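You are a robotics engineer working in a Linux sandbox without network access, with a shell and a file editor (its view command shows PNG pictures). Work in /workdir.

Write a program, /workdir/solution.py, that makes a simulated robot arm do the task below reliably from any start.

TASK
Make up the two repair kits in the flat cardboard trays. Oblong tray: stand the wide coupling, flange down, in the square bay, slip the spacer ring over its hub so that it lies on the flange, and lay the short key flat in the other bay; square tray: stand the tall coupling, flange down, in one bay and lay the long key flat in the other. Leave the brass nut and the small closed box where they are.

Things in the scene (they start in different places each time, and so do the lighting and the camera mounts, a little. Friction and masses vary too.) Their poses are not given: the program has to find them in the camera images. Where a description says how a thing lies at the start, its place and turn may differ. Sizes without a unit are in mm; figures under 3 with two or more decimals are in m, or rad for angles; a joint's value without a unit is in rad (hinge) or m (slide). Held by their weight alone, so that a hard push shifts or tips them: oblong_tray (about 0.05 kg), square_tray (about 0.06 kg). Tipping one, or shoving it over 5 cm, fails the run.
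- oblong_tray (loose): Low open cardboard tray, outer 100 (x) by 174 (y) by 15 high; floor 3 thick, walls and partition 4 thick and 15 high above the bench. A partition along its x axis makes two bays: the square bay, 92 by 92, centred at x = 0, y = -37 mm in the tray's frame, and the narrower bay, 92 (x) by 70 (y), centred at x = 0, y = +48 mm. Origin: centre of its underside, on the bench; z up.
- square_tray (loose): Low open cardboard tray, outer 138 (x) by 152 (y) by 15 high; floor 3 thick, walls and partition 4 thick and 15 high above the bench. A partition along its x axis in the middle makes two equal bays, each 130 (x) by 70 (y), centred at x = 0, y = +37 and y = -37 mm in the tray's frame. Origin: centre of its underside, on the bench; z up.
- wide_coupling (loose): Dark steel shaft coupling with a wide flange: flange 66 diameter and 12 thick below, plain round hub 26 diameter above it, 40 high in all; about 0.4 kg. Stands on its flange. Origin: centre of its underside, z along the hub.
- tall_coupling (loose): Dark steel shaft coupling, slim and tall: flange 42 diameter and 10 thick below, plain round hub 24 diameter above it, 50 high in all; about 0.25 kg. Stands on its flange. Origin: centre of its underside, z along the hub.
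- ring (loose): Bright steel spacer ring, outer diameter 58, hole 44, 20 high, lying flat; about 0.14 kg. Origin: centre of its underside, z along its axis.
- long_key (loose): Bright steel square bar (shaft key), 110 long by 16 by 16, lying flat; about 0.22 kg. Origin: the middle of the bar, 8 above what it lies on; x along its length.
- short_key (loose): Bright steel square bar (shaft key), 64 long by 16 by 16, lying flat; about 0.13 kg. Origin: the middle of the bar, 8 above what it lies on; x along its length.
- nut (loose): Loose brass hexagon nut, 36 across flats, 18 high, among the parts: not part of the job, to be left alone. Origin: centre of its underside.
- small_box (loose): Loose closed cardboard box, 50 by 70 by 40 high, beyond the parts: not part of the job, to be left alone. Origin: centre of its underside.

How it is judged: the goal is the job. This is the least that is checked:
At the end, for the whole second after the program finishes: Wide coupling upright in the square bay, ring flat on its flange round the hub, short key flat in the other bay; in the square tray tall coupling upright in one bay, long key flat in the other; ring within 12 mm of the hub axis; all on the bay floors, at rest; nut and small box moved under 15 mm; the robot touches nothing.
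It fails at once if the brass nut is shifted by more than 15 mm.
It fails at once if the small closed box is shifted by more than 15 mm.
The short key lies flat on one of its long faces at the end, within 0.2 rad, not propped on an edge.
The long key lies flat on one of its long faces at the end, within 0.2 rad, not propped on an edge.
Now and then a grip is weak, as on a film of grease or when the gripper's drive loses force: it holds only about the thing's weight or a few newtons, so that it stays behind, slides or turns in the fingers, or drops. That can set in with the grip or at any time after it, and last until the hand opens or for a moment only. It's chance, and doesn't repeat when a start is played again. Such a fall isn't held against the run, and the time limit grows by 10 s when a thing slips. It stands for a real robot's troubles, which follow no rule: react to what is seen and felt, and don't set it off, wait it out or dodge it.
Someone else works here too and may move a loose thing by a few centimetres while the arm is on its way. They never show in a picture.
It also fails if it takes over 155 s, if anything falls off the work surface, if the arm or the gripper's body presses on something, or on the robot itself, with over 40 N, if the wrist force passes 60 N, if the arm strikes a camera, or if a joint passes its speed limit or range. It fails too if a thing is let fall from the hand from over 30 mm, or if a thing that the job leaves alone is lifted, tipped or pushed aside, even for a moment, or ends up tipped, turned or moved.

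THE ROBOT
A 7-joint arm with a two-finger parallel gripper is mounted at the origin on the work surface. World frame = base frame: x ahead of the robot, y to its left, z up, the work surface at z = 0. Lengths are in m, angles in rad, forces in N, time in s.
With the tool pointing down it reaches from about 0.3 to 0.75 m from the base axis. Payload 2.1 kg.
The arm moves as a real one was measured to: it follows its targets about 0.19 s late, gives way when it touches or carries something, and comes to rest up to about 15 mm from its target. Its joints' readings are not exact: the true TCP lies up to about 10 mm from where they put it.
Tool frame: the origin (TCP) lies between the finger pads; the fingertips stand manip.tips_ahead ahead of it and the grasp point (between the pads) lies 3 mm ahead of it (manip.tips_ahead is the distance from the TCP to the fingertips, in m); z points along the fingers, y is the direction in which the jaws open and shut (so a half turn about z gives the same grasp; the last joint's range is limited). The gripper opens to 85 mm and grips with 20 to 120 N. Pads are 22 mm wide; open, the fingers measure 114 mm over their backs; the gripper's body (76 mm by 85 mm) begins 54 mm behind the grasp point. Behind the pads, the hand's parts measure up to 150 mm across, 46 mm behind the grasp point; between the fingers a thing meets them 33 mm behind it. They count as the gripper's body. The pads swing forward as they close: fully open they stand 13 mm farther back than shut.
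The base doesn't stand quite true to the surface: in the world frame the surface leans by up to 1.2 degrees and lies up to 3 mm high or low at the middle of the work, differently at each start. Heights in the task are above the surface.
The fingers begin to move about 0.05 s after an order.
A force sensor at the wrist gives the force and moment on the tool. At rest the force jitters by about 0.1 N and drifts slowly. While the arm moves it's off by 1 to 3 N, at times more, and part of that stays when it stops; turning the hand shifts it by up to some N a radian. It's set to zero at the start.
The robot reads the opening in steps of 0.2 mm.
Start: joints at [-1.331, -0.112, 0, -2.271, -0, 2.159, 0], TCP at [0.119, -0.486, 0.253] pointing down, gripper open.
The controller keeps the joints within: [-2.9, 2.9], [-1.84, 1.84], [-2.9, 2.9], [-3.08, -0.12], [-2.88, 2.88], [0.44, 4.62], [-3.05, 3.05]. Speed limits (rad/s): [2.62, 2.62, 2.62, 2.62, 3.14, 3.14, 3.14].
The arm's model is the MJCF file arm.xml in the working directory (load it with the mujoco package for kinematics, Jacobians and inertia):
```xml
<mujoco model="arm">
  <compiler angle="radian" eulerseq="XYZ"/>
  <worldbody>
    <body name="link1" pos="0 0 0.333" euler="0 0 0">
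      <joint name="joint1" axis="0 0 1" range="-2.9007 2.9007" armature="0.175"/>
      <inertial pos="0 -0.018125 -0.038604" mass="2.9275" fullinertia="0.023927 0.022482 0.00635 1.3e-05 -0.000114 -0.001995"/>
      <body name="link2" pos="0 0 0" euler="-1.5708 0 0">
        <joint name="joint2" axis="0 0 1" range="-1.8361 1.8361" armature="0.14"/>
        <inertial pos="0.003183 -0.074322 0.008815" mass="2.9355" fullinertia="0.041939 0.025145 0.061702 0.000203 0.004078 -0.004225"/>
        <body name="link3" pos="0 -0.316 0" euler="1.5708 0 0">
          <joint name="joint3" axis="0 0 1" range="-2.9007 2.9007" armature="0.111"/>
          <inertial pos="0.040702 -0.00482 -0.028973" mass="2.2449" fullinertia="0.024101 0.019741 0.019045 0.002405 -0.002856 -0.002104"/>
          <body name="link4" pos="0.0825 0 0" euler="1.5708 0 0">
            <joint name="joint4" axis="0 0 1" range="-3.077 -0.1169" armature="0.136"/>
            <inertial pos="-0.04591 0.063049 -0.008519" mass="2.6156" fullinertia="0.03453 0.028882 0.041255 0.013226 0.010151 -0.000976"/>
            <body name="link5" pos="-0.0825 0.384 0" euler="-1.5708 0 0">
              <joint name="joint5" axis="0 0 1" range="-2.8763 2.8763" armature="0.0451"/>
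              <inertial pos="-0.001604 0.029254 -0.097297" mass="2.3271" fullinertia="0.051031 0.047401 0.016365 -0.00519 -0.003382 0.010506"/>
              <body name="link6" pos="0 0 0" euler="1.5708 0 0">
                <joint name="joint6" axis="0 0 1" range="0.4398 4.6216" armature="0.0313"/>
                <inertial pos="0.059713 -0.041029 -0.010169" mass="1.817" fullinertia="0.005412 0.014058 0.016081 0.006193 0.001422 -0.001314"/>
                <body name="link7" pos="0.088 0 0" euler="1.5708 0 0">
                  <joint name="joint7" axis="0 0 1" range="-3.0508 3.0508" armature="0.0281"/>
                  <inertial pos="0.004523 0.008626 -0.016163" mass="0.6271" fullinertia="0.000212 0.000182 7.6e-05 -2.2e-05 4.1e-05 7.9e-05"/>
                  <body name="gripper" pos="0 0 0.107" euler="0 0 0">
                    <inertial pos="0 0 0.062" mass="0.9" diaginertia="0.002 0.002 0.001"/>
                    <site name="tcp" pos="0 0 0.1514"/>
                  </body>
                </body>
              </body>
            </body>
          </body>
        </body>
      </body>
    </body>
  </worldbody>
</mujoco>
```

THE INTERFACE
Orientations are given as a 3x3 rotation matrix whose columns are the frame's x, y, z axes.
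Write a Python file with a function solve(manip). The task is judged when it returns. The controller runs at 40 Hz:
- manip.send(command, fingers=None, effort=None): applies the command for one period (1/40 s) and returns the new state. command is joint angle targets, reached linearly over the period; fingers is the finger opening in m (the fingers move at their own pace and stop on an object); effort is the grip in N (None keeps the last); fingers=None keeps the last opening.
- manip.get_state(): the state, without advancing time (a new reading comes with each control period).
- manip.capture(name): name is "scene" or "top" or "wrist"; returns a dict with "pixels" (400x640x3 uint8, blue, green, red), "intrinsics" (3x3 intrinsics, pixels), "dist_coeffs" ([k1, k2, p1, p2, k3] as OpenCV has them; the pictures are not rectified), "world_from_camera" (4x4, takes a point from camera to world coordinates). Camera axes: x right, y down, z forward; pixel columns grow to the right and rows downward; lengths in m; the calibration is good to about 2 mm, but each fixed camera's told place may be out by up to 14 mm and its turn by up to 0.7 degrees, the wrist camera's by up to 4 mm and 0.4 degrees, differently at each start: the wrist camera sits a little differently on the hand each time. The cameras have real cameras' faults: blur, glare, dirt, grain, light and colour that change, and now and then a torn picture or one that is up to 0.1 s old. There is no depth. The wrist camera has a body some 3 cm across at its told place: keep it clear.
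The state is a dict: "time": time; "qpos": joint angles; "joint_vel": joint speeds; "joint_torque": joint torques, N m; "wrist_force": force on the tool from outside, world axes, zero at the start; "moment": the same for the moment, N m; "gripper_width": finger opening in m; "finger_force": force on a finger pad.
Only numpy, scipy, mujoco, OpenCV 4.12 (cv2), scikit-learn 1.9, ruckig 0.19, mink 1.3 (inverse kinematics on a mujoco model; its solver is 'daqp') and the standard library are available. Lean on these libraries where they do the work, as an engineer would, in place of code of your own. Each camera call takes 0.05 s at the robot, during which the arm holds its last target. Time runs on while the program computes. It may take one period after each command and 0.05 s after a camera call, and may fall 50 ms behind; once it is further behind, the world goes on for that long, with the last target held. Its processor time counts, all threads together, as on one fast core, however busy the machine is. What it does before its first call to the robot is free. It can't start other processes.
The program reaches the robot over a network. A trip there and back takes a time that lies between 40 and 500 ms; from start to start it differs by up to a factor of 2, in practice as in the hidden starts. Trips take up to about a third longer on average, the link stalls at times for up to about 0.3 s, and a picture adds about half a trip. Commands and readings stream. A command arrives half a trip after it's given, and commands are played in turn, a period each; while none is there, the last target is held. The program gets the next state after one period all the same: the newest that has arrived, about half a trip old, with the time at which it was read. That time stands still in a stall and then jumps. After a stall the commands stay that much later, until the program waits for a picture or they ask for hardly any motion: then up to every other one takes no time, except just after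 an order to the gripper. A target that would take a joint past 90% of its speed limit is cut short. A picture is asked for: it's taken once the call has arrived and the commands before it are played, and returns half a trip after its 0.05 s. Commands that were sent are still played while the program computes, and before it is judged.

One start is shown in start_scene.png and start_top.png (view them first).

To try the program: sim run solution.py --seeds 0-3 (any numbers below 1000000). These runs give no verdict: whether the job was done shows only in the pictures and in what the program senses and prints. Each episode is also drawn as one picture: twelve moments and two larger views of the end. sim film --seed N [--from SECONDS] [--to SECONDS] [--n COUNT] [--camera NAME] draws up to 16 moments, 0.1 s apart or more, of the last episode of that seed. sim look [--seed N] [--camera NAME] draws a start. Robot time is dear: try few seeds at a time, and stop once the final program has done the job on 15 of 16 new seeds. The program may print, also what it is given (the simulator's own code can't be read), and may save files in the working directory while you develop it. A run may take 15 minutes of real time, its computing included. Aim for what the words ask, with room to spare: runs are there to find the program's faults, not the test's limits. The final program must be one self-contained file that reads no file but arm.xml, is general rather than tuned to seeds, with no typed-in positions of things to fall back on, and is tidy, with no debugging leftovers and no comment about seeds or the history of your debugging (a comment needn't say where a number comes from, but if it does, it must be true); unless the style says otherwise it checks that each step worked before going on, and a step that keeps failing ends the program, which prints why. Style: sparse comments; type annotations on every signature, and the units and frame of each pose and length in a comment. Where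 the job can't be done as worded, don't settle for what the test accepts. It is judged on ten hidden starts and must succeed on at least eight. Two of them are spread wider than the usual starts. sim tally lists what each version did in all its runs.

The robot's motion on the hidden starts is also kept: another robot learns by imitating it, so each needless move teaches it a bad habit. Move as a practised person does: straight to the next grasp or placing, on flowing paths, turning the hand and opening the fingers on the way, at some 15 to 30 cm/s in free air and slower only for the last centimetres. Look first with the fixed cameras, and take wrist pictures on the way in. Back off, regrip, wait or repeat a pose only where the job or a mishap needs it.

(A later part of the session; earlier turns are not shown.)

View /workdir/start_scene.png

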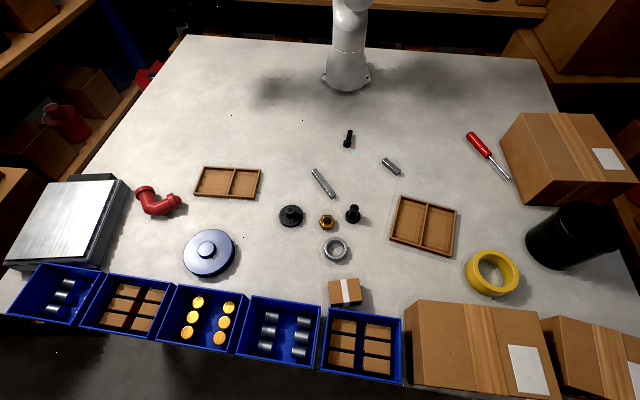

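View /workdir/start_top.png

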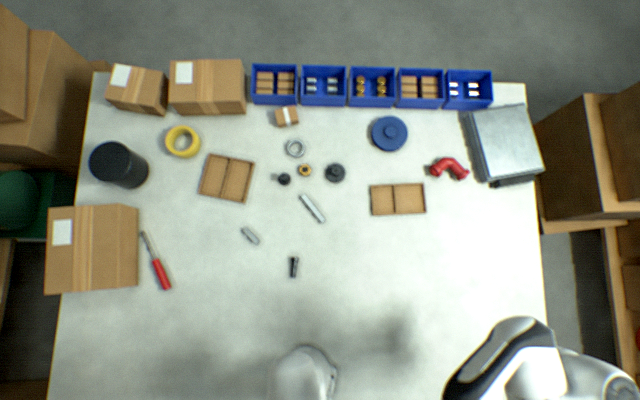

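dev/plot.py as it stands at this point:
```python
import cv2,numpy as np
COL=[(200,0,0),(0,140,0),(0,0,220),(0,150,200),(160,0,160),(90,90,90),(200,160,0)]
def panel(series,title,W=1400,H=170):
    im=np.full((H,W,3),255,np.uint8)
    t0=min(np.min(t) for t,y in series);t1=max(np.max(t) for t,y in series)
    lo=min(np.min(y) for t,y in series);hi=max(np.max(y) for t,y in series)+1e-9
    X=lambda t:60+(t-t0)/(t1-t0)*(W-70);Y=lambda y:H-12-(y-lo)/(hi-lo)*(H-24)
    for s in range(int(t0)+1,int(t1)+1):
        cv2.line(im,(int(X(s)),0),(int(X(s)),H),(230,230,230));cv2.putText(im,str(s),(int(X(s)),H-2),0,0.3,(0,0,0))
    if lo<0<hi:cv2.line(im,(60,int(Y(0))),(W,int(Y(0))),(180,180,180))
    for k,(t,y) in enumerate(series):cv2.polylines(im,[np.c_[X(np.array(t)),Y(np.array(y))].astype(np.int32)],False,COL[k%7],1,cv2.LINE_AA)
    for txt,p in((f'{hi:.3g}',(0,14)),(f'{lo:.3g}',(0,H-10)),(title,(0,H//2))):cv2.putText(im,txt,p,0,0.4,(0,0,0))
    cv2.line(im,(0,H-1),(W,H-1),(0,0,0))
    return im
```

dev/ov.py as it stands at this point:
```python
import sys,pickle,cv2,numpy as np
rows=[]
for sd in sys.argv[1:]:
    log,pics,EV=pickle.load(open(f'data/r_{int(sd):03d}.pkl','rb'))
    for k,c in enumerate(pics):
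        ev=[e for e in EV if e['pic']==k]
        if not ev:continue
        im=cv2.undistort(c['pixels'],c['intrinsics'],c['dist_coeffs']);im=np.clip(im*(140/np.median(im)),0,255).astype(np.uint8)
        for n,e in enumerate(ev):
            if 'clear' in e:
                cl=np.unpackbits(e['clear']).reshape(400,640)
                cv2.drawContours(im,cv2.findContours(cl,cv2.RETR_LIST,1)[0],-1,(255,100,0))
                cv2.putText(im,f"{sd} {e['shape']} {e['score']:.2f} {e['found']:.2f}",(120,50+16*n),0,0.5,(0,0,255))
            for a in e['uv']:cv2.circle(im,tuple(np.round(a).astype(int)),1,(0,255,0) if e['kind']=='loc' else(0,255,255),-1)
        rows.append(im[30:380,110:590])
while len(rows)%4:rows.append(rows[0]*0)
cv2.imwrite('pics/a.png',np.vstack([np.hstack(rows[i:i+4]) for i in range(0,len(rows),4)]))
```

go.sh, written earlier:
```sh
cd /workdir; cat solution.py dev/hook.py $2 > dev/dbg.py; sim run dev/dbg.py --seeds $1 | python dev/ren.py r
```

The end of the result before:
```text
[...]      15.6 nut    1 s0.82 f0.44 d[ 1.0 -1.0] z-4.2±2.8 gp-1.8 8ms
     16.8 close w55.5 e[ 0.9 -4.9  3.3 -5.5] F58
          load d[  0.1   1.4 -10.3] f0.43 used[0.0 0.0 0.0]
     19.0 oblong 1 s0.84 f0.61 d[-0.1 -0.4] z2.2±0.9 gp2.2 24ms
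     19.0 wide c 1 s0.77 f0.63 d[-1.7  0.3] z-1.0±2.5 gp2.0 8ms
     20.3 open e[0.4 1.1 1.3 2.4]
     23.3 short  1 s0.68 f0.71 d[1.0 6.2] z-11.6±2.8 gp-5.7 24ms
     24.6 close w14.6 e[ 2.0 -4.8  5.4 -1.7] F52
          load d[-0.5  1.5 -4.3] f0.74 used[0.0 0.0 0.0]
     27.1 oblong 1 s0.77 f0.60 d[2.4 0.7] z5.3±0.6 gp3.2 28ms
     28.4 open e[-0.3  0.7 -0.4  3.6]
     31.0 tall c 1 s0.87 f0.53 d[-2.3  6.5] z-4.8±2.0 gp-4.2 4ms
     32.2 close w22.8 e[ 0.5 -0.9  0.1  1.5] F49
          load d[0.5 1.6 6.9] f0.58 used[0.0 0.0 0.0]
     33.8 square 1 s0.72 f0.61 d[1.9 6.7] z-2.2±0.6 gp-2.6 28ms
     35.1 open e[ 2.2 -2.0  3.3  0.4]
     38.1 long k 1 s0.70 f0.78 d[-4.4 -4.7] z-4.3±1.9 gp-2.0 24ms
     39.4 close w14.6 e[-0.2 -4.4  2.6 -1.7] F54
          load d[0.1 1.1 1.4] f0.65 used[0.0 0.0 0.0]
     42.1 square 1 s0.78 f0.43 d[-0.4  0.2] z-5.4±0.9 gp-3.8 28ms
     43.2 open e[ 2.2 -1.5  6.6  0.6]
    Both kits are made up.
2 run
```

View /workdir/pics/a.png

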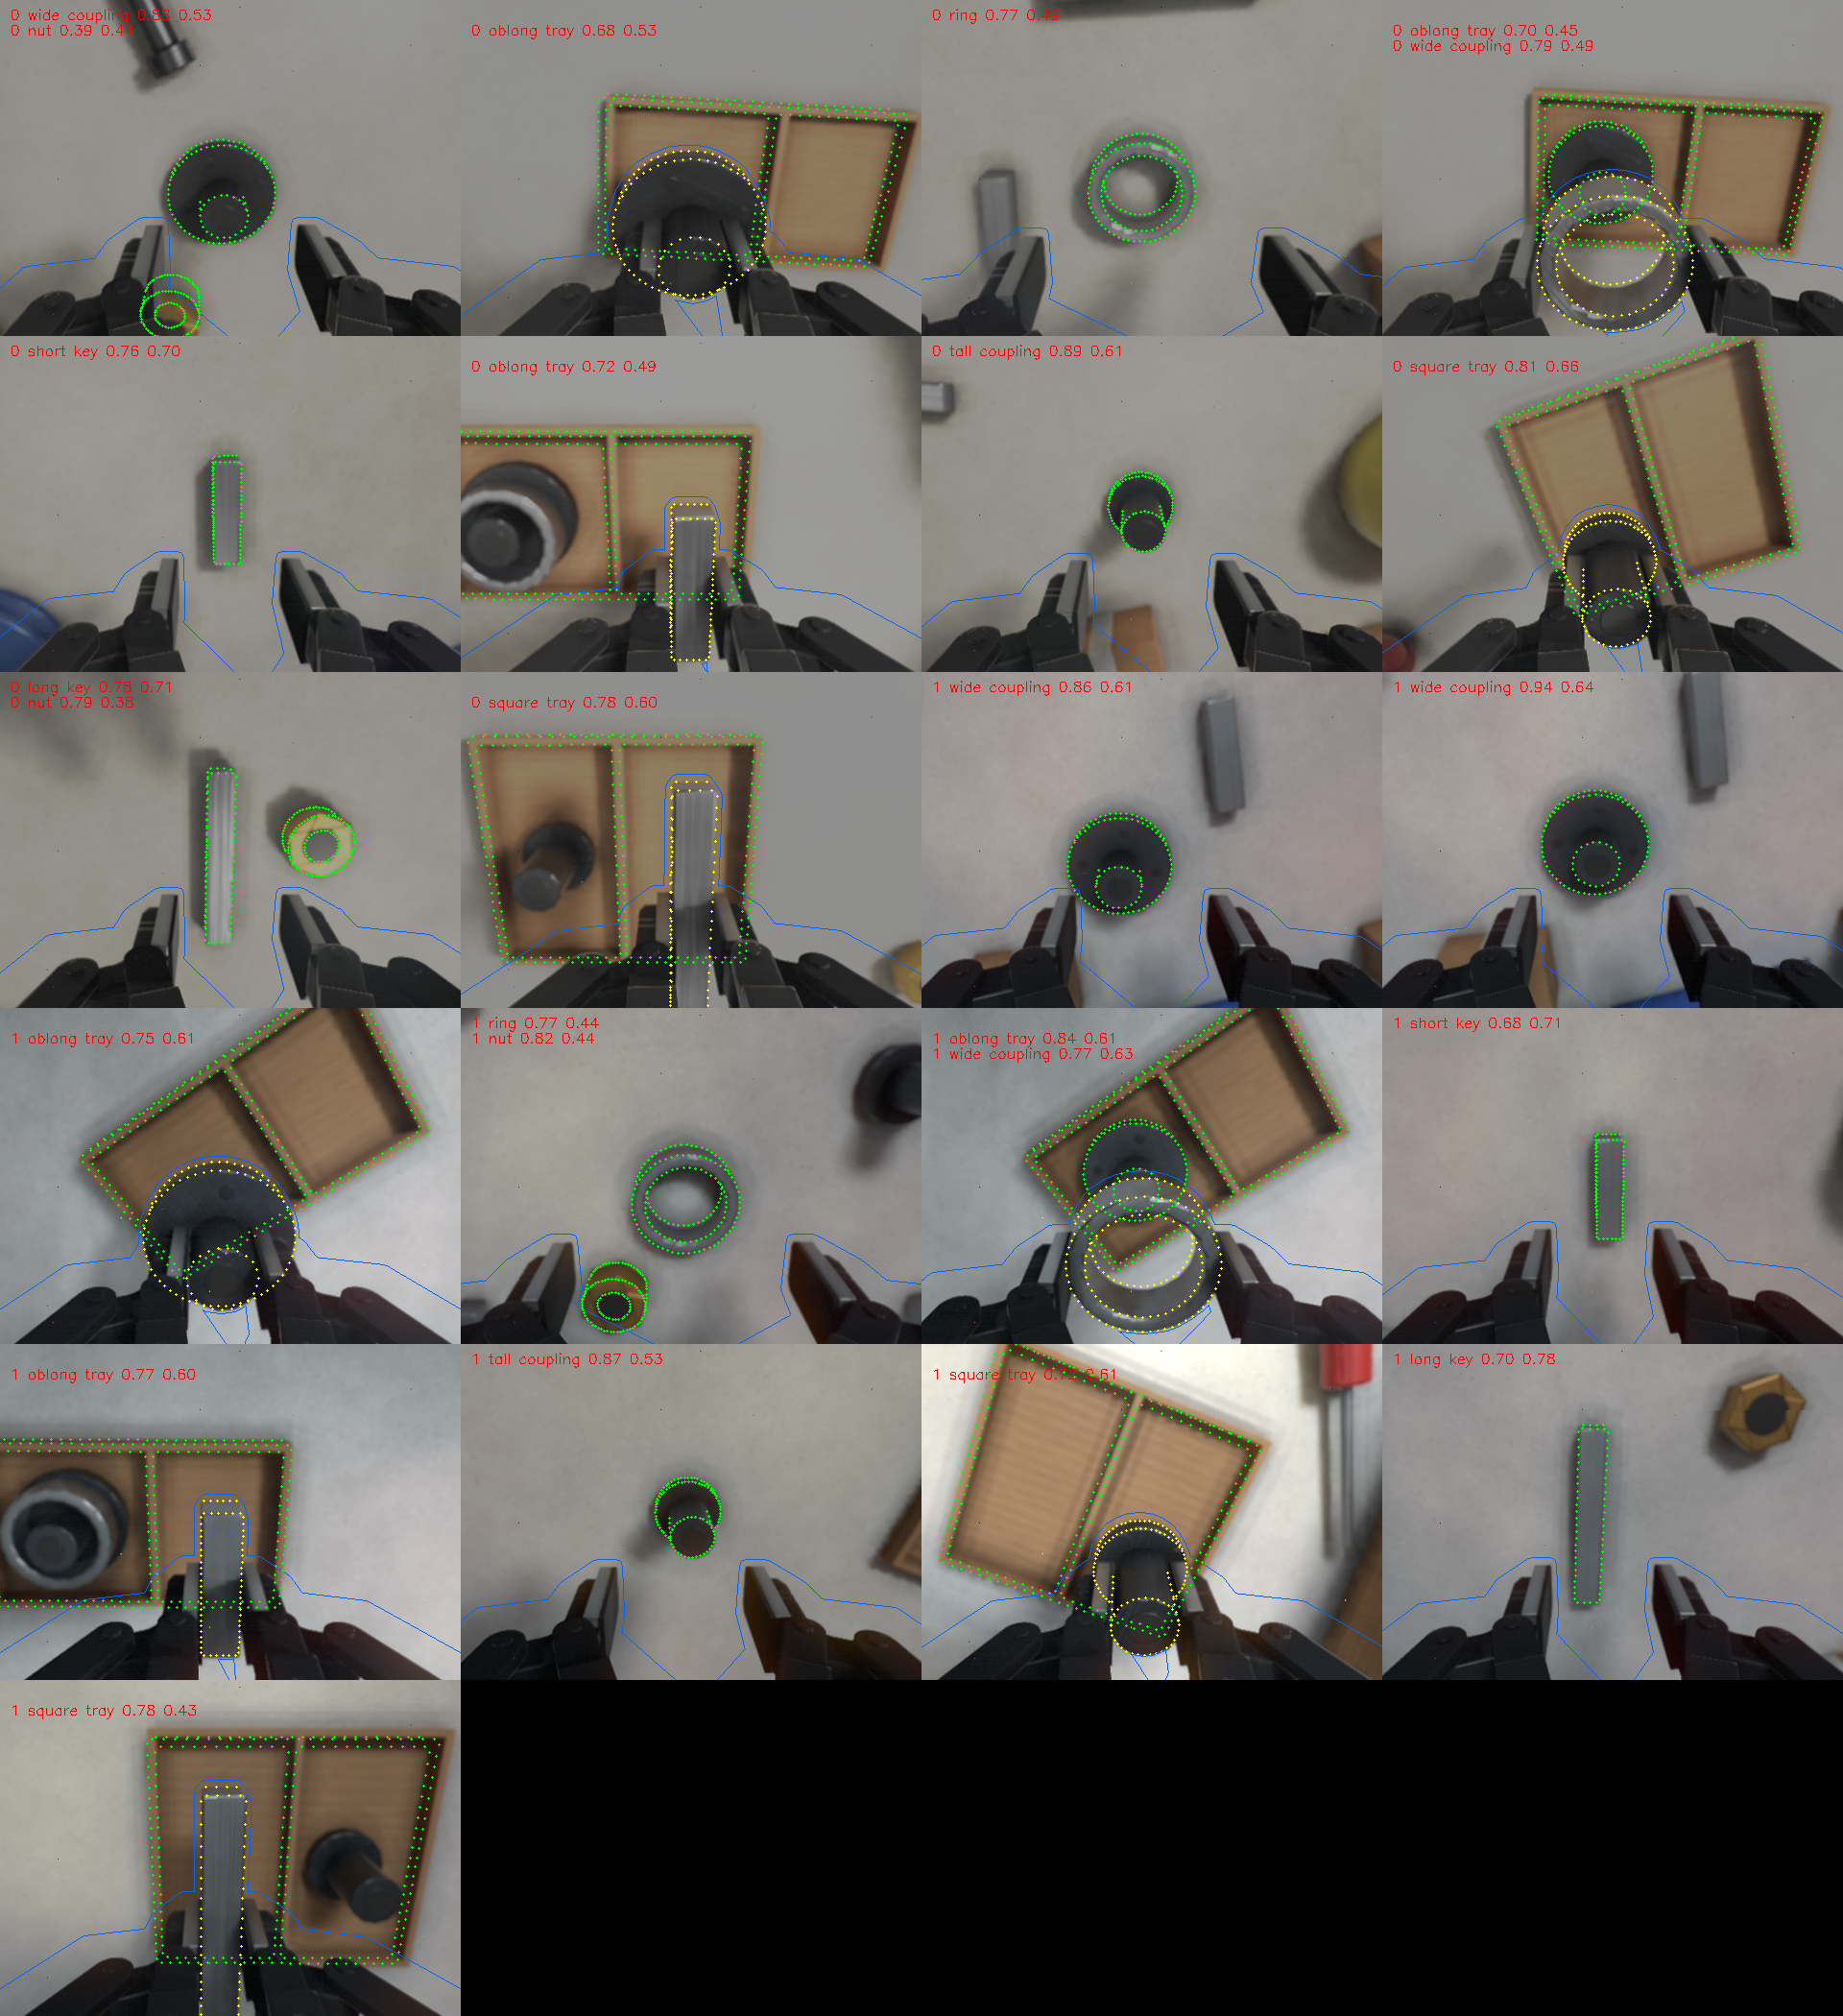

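```bash
cd /workdir; cat > dev/tr.py <<'E'
import pickle,cv2,numpy as np,mujoco,sys
sys.path.insert(0,'dev');from plot import *
m=mujoco.MjModel.from_xml_path('arm.xml'); d=mujoco.MjData(m)
def fk(q): d.qpos[:]=q;mujoco.mj_kinematics(m,d);return d.site_xpos[0].copy()
log,pics,EV=pickle.load(open(f'data/r_{int(sys.argv[1]):03d}.pkl','rb'))
a,b=float(sys.argv[2]),float(sys.argv[3]);lag=int(sys.argv[4]) if len(sys.argv)>4 else 4
t=np.array([l[2]['time'] for l in log]);ref=np.array([l[0] for l in log]);q=np.array([l[2]['qpos'] for l in log]);qr=np.array([l[3] for l in log])
x=np.array([fk(v) for v in q]);F=np.array([l[2]['wrist_force'] for l in log]);w=np.array([l[2]['gripper_width'] for l in log])
V=np.array([np.linalg.norm(fk(l[2]['qpos']+1e-3*l[2]['joint_vel'])-fk(l[2]['qpos']))*1e3 for l in log])
k=np.where((t>a)&(t<b))[0];k=k[k>=lag];T=t[k]
P=[panel([(T,V[k])],'v'),panel([(T,x[k,2]),(T,ref[k-lag,2])],'z'),panel([(T,np.clip((x[k,j]-ref[k-lag,j])*1e3,-12,12)) for j in range(3)],'e'),
 panel([(T,np.clip((q[k,j]-qr[k-lag,j])*1e3,-30,30)) for j in range(6)],'eq',H=260),panel([(T,F[k,2])],'Fz'),panel([(T,w[k]),(T,np.array([l[2]['finger_force'] for l in log])[k]/1e3)],'w')]
cv2.imwrite('pics/d.png',np.vstack(P))
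E
python dev/tr.py 1 0 26 4
```

View /workdir/pics/d.png

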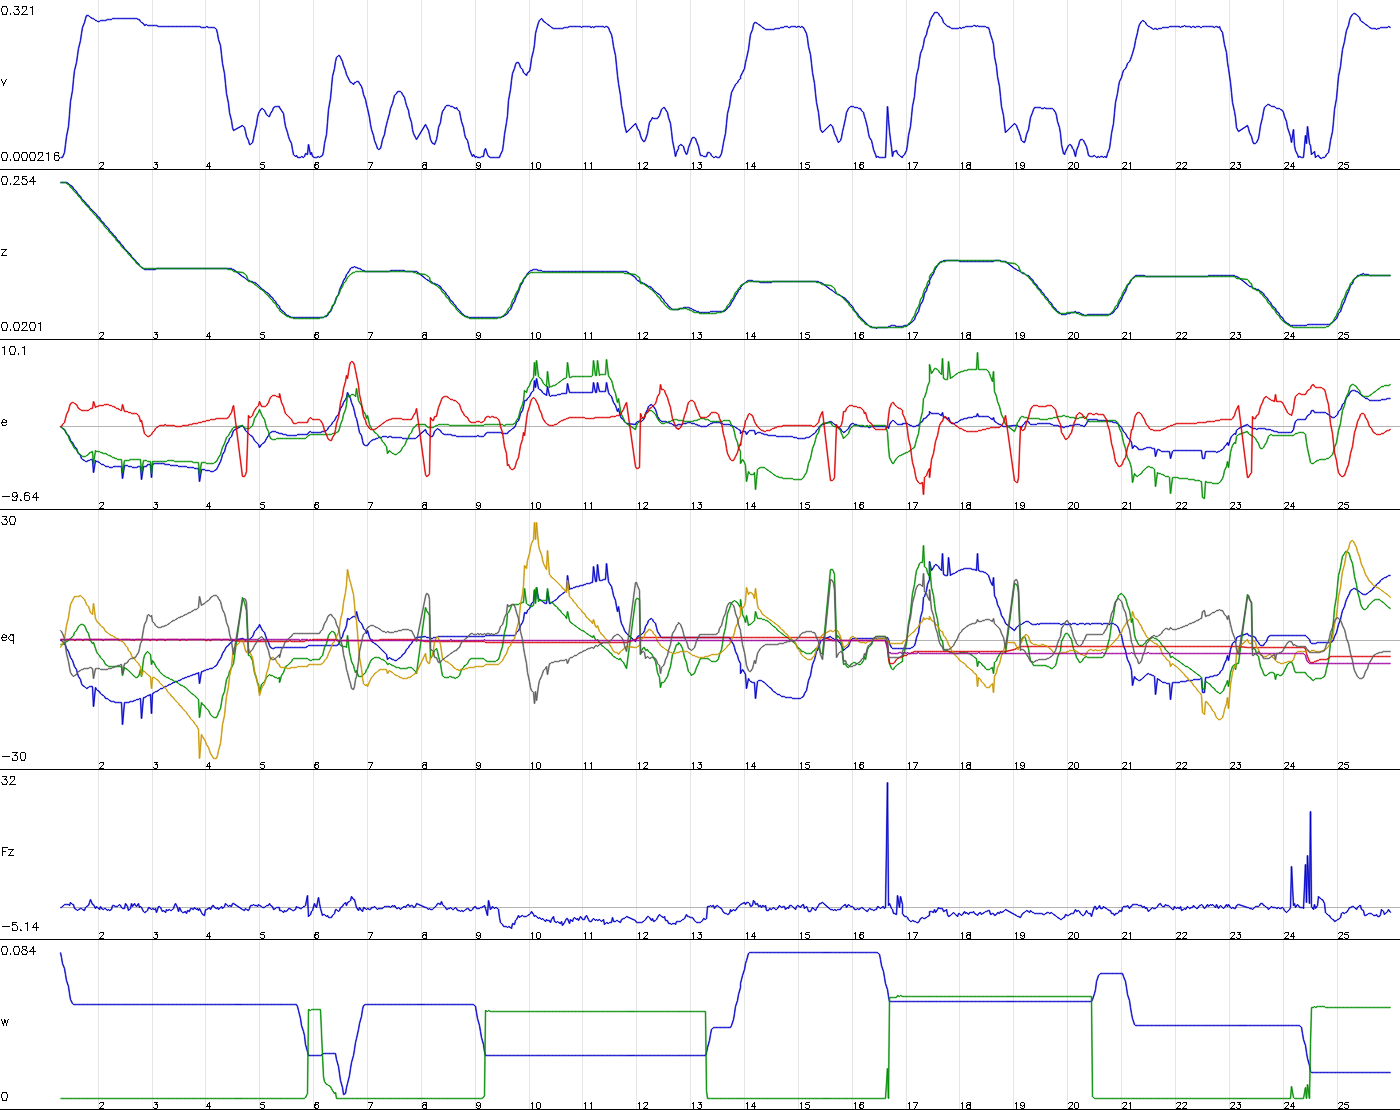

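```bash
cd /workdir; cat > dev/exp1.py <<'E'

def run(self):
    self.calibrate();self.survey();arm=self.arm
    print('cal',(np.linalg.inv(self.camera_from_tool)[:3,3]-[-0.0792,0.0112,-0.1198])*1e3)
    for tray,bay in ((OBLONG,-0.037),(WIDE,0),(SQUARE,0.037)):
        p=self.poses[tray];s=apply(frame(p),np.array([0,bay,0]));yaw=p[3] if tray.period else 0.
        yaw=wrap(yaw,np.pi)
        self.approach(np.r_[s[:2],0.07 if tray.period else 0.085,yaw],0.02)
        v,pl=self.look();z0=arm.measured()[2];self.locate(v,pl,tray,0.06)
        print('   told-state z',((v.pose@self.camera_from_tool)[2,3]-z0)*1e3)
        arm.until(arm.still,2);arm.until(lambda:False,0.2)
        v,pl=self.look();self.locate(v,pl,tray,0.06)
        s=apply(frame(self.poses[tray]),np.array([0,bay,0]));top=FLOOR if tray.period else 0.04
        arm.opening=0.008
        arm.steer(np.r_[s,yaw]);arm.climb(self.bench.height(s)+top+0.022+0.02);arm.until(arm.still,3)
        f0=arm.state['wrist_force'][2];arm.climb(0,0.02);arm.until(lambda:arm.state['wrist_force'][2]-f0>3,3)
        print('   touch bench',(arm.measured()[2]-0.022-top)*1e3)
        arm.climb(0.1);arm.until(lambda:arm.pose[2]>0.09)
Kitting.run=run
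E
bash dev/go.sh 1-3 dev/exp1.py
```

```text
seed 1: ran (18.56 s, 0.9 s of it while the program computed)
  peaks (forces smoothed over 0.04 s; joint_speed as a share of its limit): {'wrist_N': 5.18, 'joint_speed': 0.31}
  printed:
    cal [-3.2 -3.9  1.0]
      3.8 oblong 1 s0.81 f0.41 d[  3.1 -21.9] z0.5±1.1 gp0.4 28ms
       told-state z 5.21120665213709
      4.6 oblong 1 s0.79 f0.54 d[-0.4  1.9] z3.5±0.6 gp2.4 32ms
       touch bench 6.58790772735895
      9.2 wide c 1 s0.91 f0.57 d[6.2 7.9] z-3.4±1.4 gp-2.9 8ms
       told-state z 5.825994746015847
     10.0 wide c 1 s0.83 f0.48 d[0.5 1.0] z-4.7±1.4 gp-3.8 8ms
       touch bench 2.901809716587045
     14.0 square 1 s0.74 f0.54 d[ 6.6 10.9] z-2.0±0.7 gp-2.1 31ms
       told-state z 5.893113595754368
     14.7 square 1 s0.72 f0.56 d[-5.4  0.7] z-1.2±0.6 gp-1.6 30ms
       touch bench 6.208501000744433
    Both kits are made up.
seed 2: ran (19.95 s, 0.88 s of it while the program computed)
  peaks (forces smoothed over 0.04 s; joint_speed as a share of its limit): {'wrist_N': 6.05, 'joint_speed': 0.41}; upsets: ['wide_coupling was moved 19 mm at 9.2 s']
  printed:
    cal [-4.7 -0.7 -0.0]
      4.8 oblong 1 s0.74 f0.26 d[ 0.2 -7.6] z-0.3±1.2 gp-0.3 27ms
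       told-state z 6.682158292223184
      5.6 oblong 1 s0.72 f0.17 d[-0.9 -0.5] z-2.2±1.6 gp-1.1 28ms
       touch bench 6.666158277150748
     10.0 wide c 1 s0.86 f0.58 d[ 16.6 -15.3] z-3.6±1.5 gp-3.4 8ms
       told-state z 6.391668884741825
     10.8 wide c 1 s0.76 f0.55 d[-0.1  0.4] z-3.1±1.4 gp-3.2 8ms
       touch bench 4.550630781915394
     14.6 square 1 s0.85 f0.70 d[-16.4  -4.7] z-2.8±0.6 gp-2.8 27ms
       told-state z 6.500110443915394
     15.4 square 1 s0.83 f0.70 d[0.1 0.3] z-2.8±0.5 gp-2.8 30ms
       touch bench -0.6530310500239321
    Both kits are made up.
seed 3: ran (19.67 s, 0.99 s of it while the program computed)
  peaks (forces smoothed over 0.04 s; joint_speed as a share of its limit): {'wrist_N': 7.49, 'joint_speed': 0.31}; upsets: ['wide_coupling was moved 25 mm at 8.4 s']
  printed:
    cal [-1.4 -1.1  2.0]
      4.1 oblong 1 s0.69 f0.38 d[-4.8 -7.7] z-1.6±0.7 gp-1.6 26ms
       told-state z 6.942873461896176
      4.9 oblong 1 s0.68 f0.30 d[5.8 1.2] z0.5±0.8 gp-0.6 28ms
       touch bench -0.3814985980056572
      9.7 wide c 1 s0.69 f0.28 d[-12.7  29.1] z2.4±1.7 gp1.9 8ms
       told-state z 7.624362787743588
     10.5 wide c 1 s0.70 f0.27 d[-0.8  0.5] z1.0±1.6 gp1.5 8ms
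       touch bench -1.113381109181244
     14.5 square 1 s0.69 f0.42 d[ 9.5 -0.6] z-0.4±1.2 gp0.1 29ms
       told-state z 7.2816407712440885
     15.3 square 1 s0.70 f0.44 d[0.3 4.7] z-1.0±0.8 gp-0.5 30ms
       touch bench 2.3774642389682255
    Both kits are made up.
3 run
```

```bash
cd /workdir; mkdir -p data/e; for s in 1 2 3; do cp data/r_00$s.pkl data/e/; done; python dev/ov.py 1 2 3; python - <<'E'
import pickle,cv2,numpy as np
rows=[]
for s in (1,2,3):
    log,pics,EV=pickle.load(open(f'data/e/r_00{s}.pkl','rb'))
    r=[]
    for k in (4,6,8):
        r.append(cv2.resize(pics[k]['pixels'][110:290,230:440],None,fx=3,fy=3,interpolation=cv2.INTER_NEAREST))
    rows.append(np.hstack(r))
cv2.imwrite('pics/b.png',np.vstack(rows))
E
```

View /workdir/pics/a.png

View /workdir/pics/b.png

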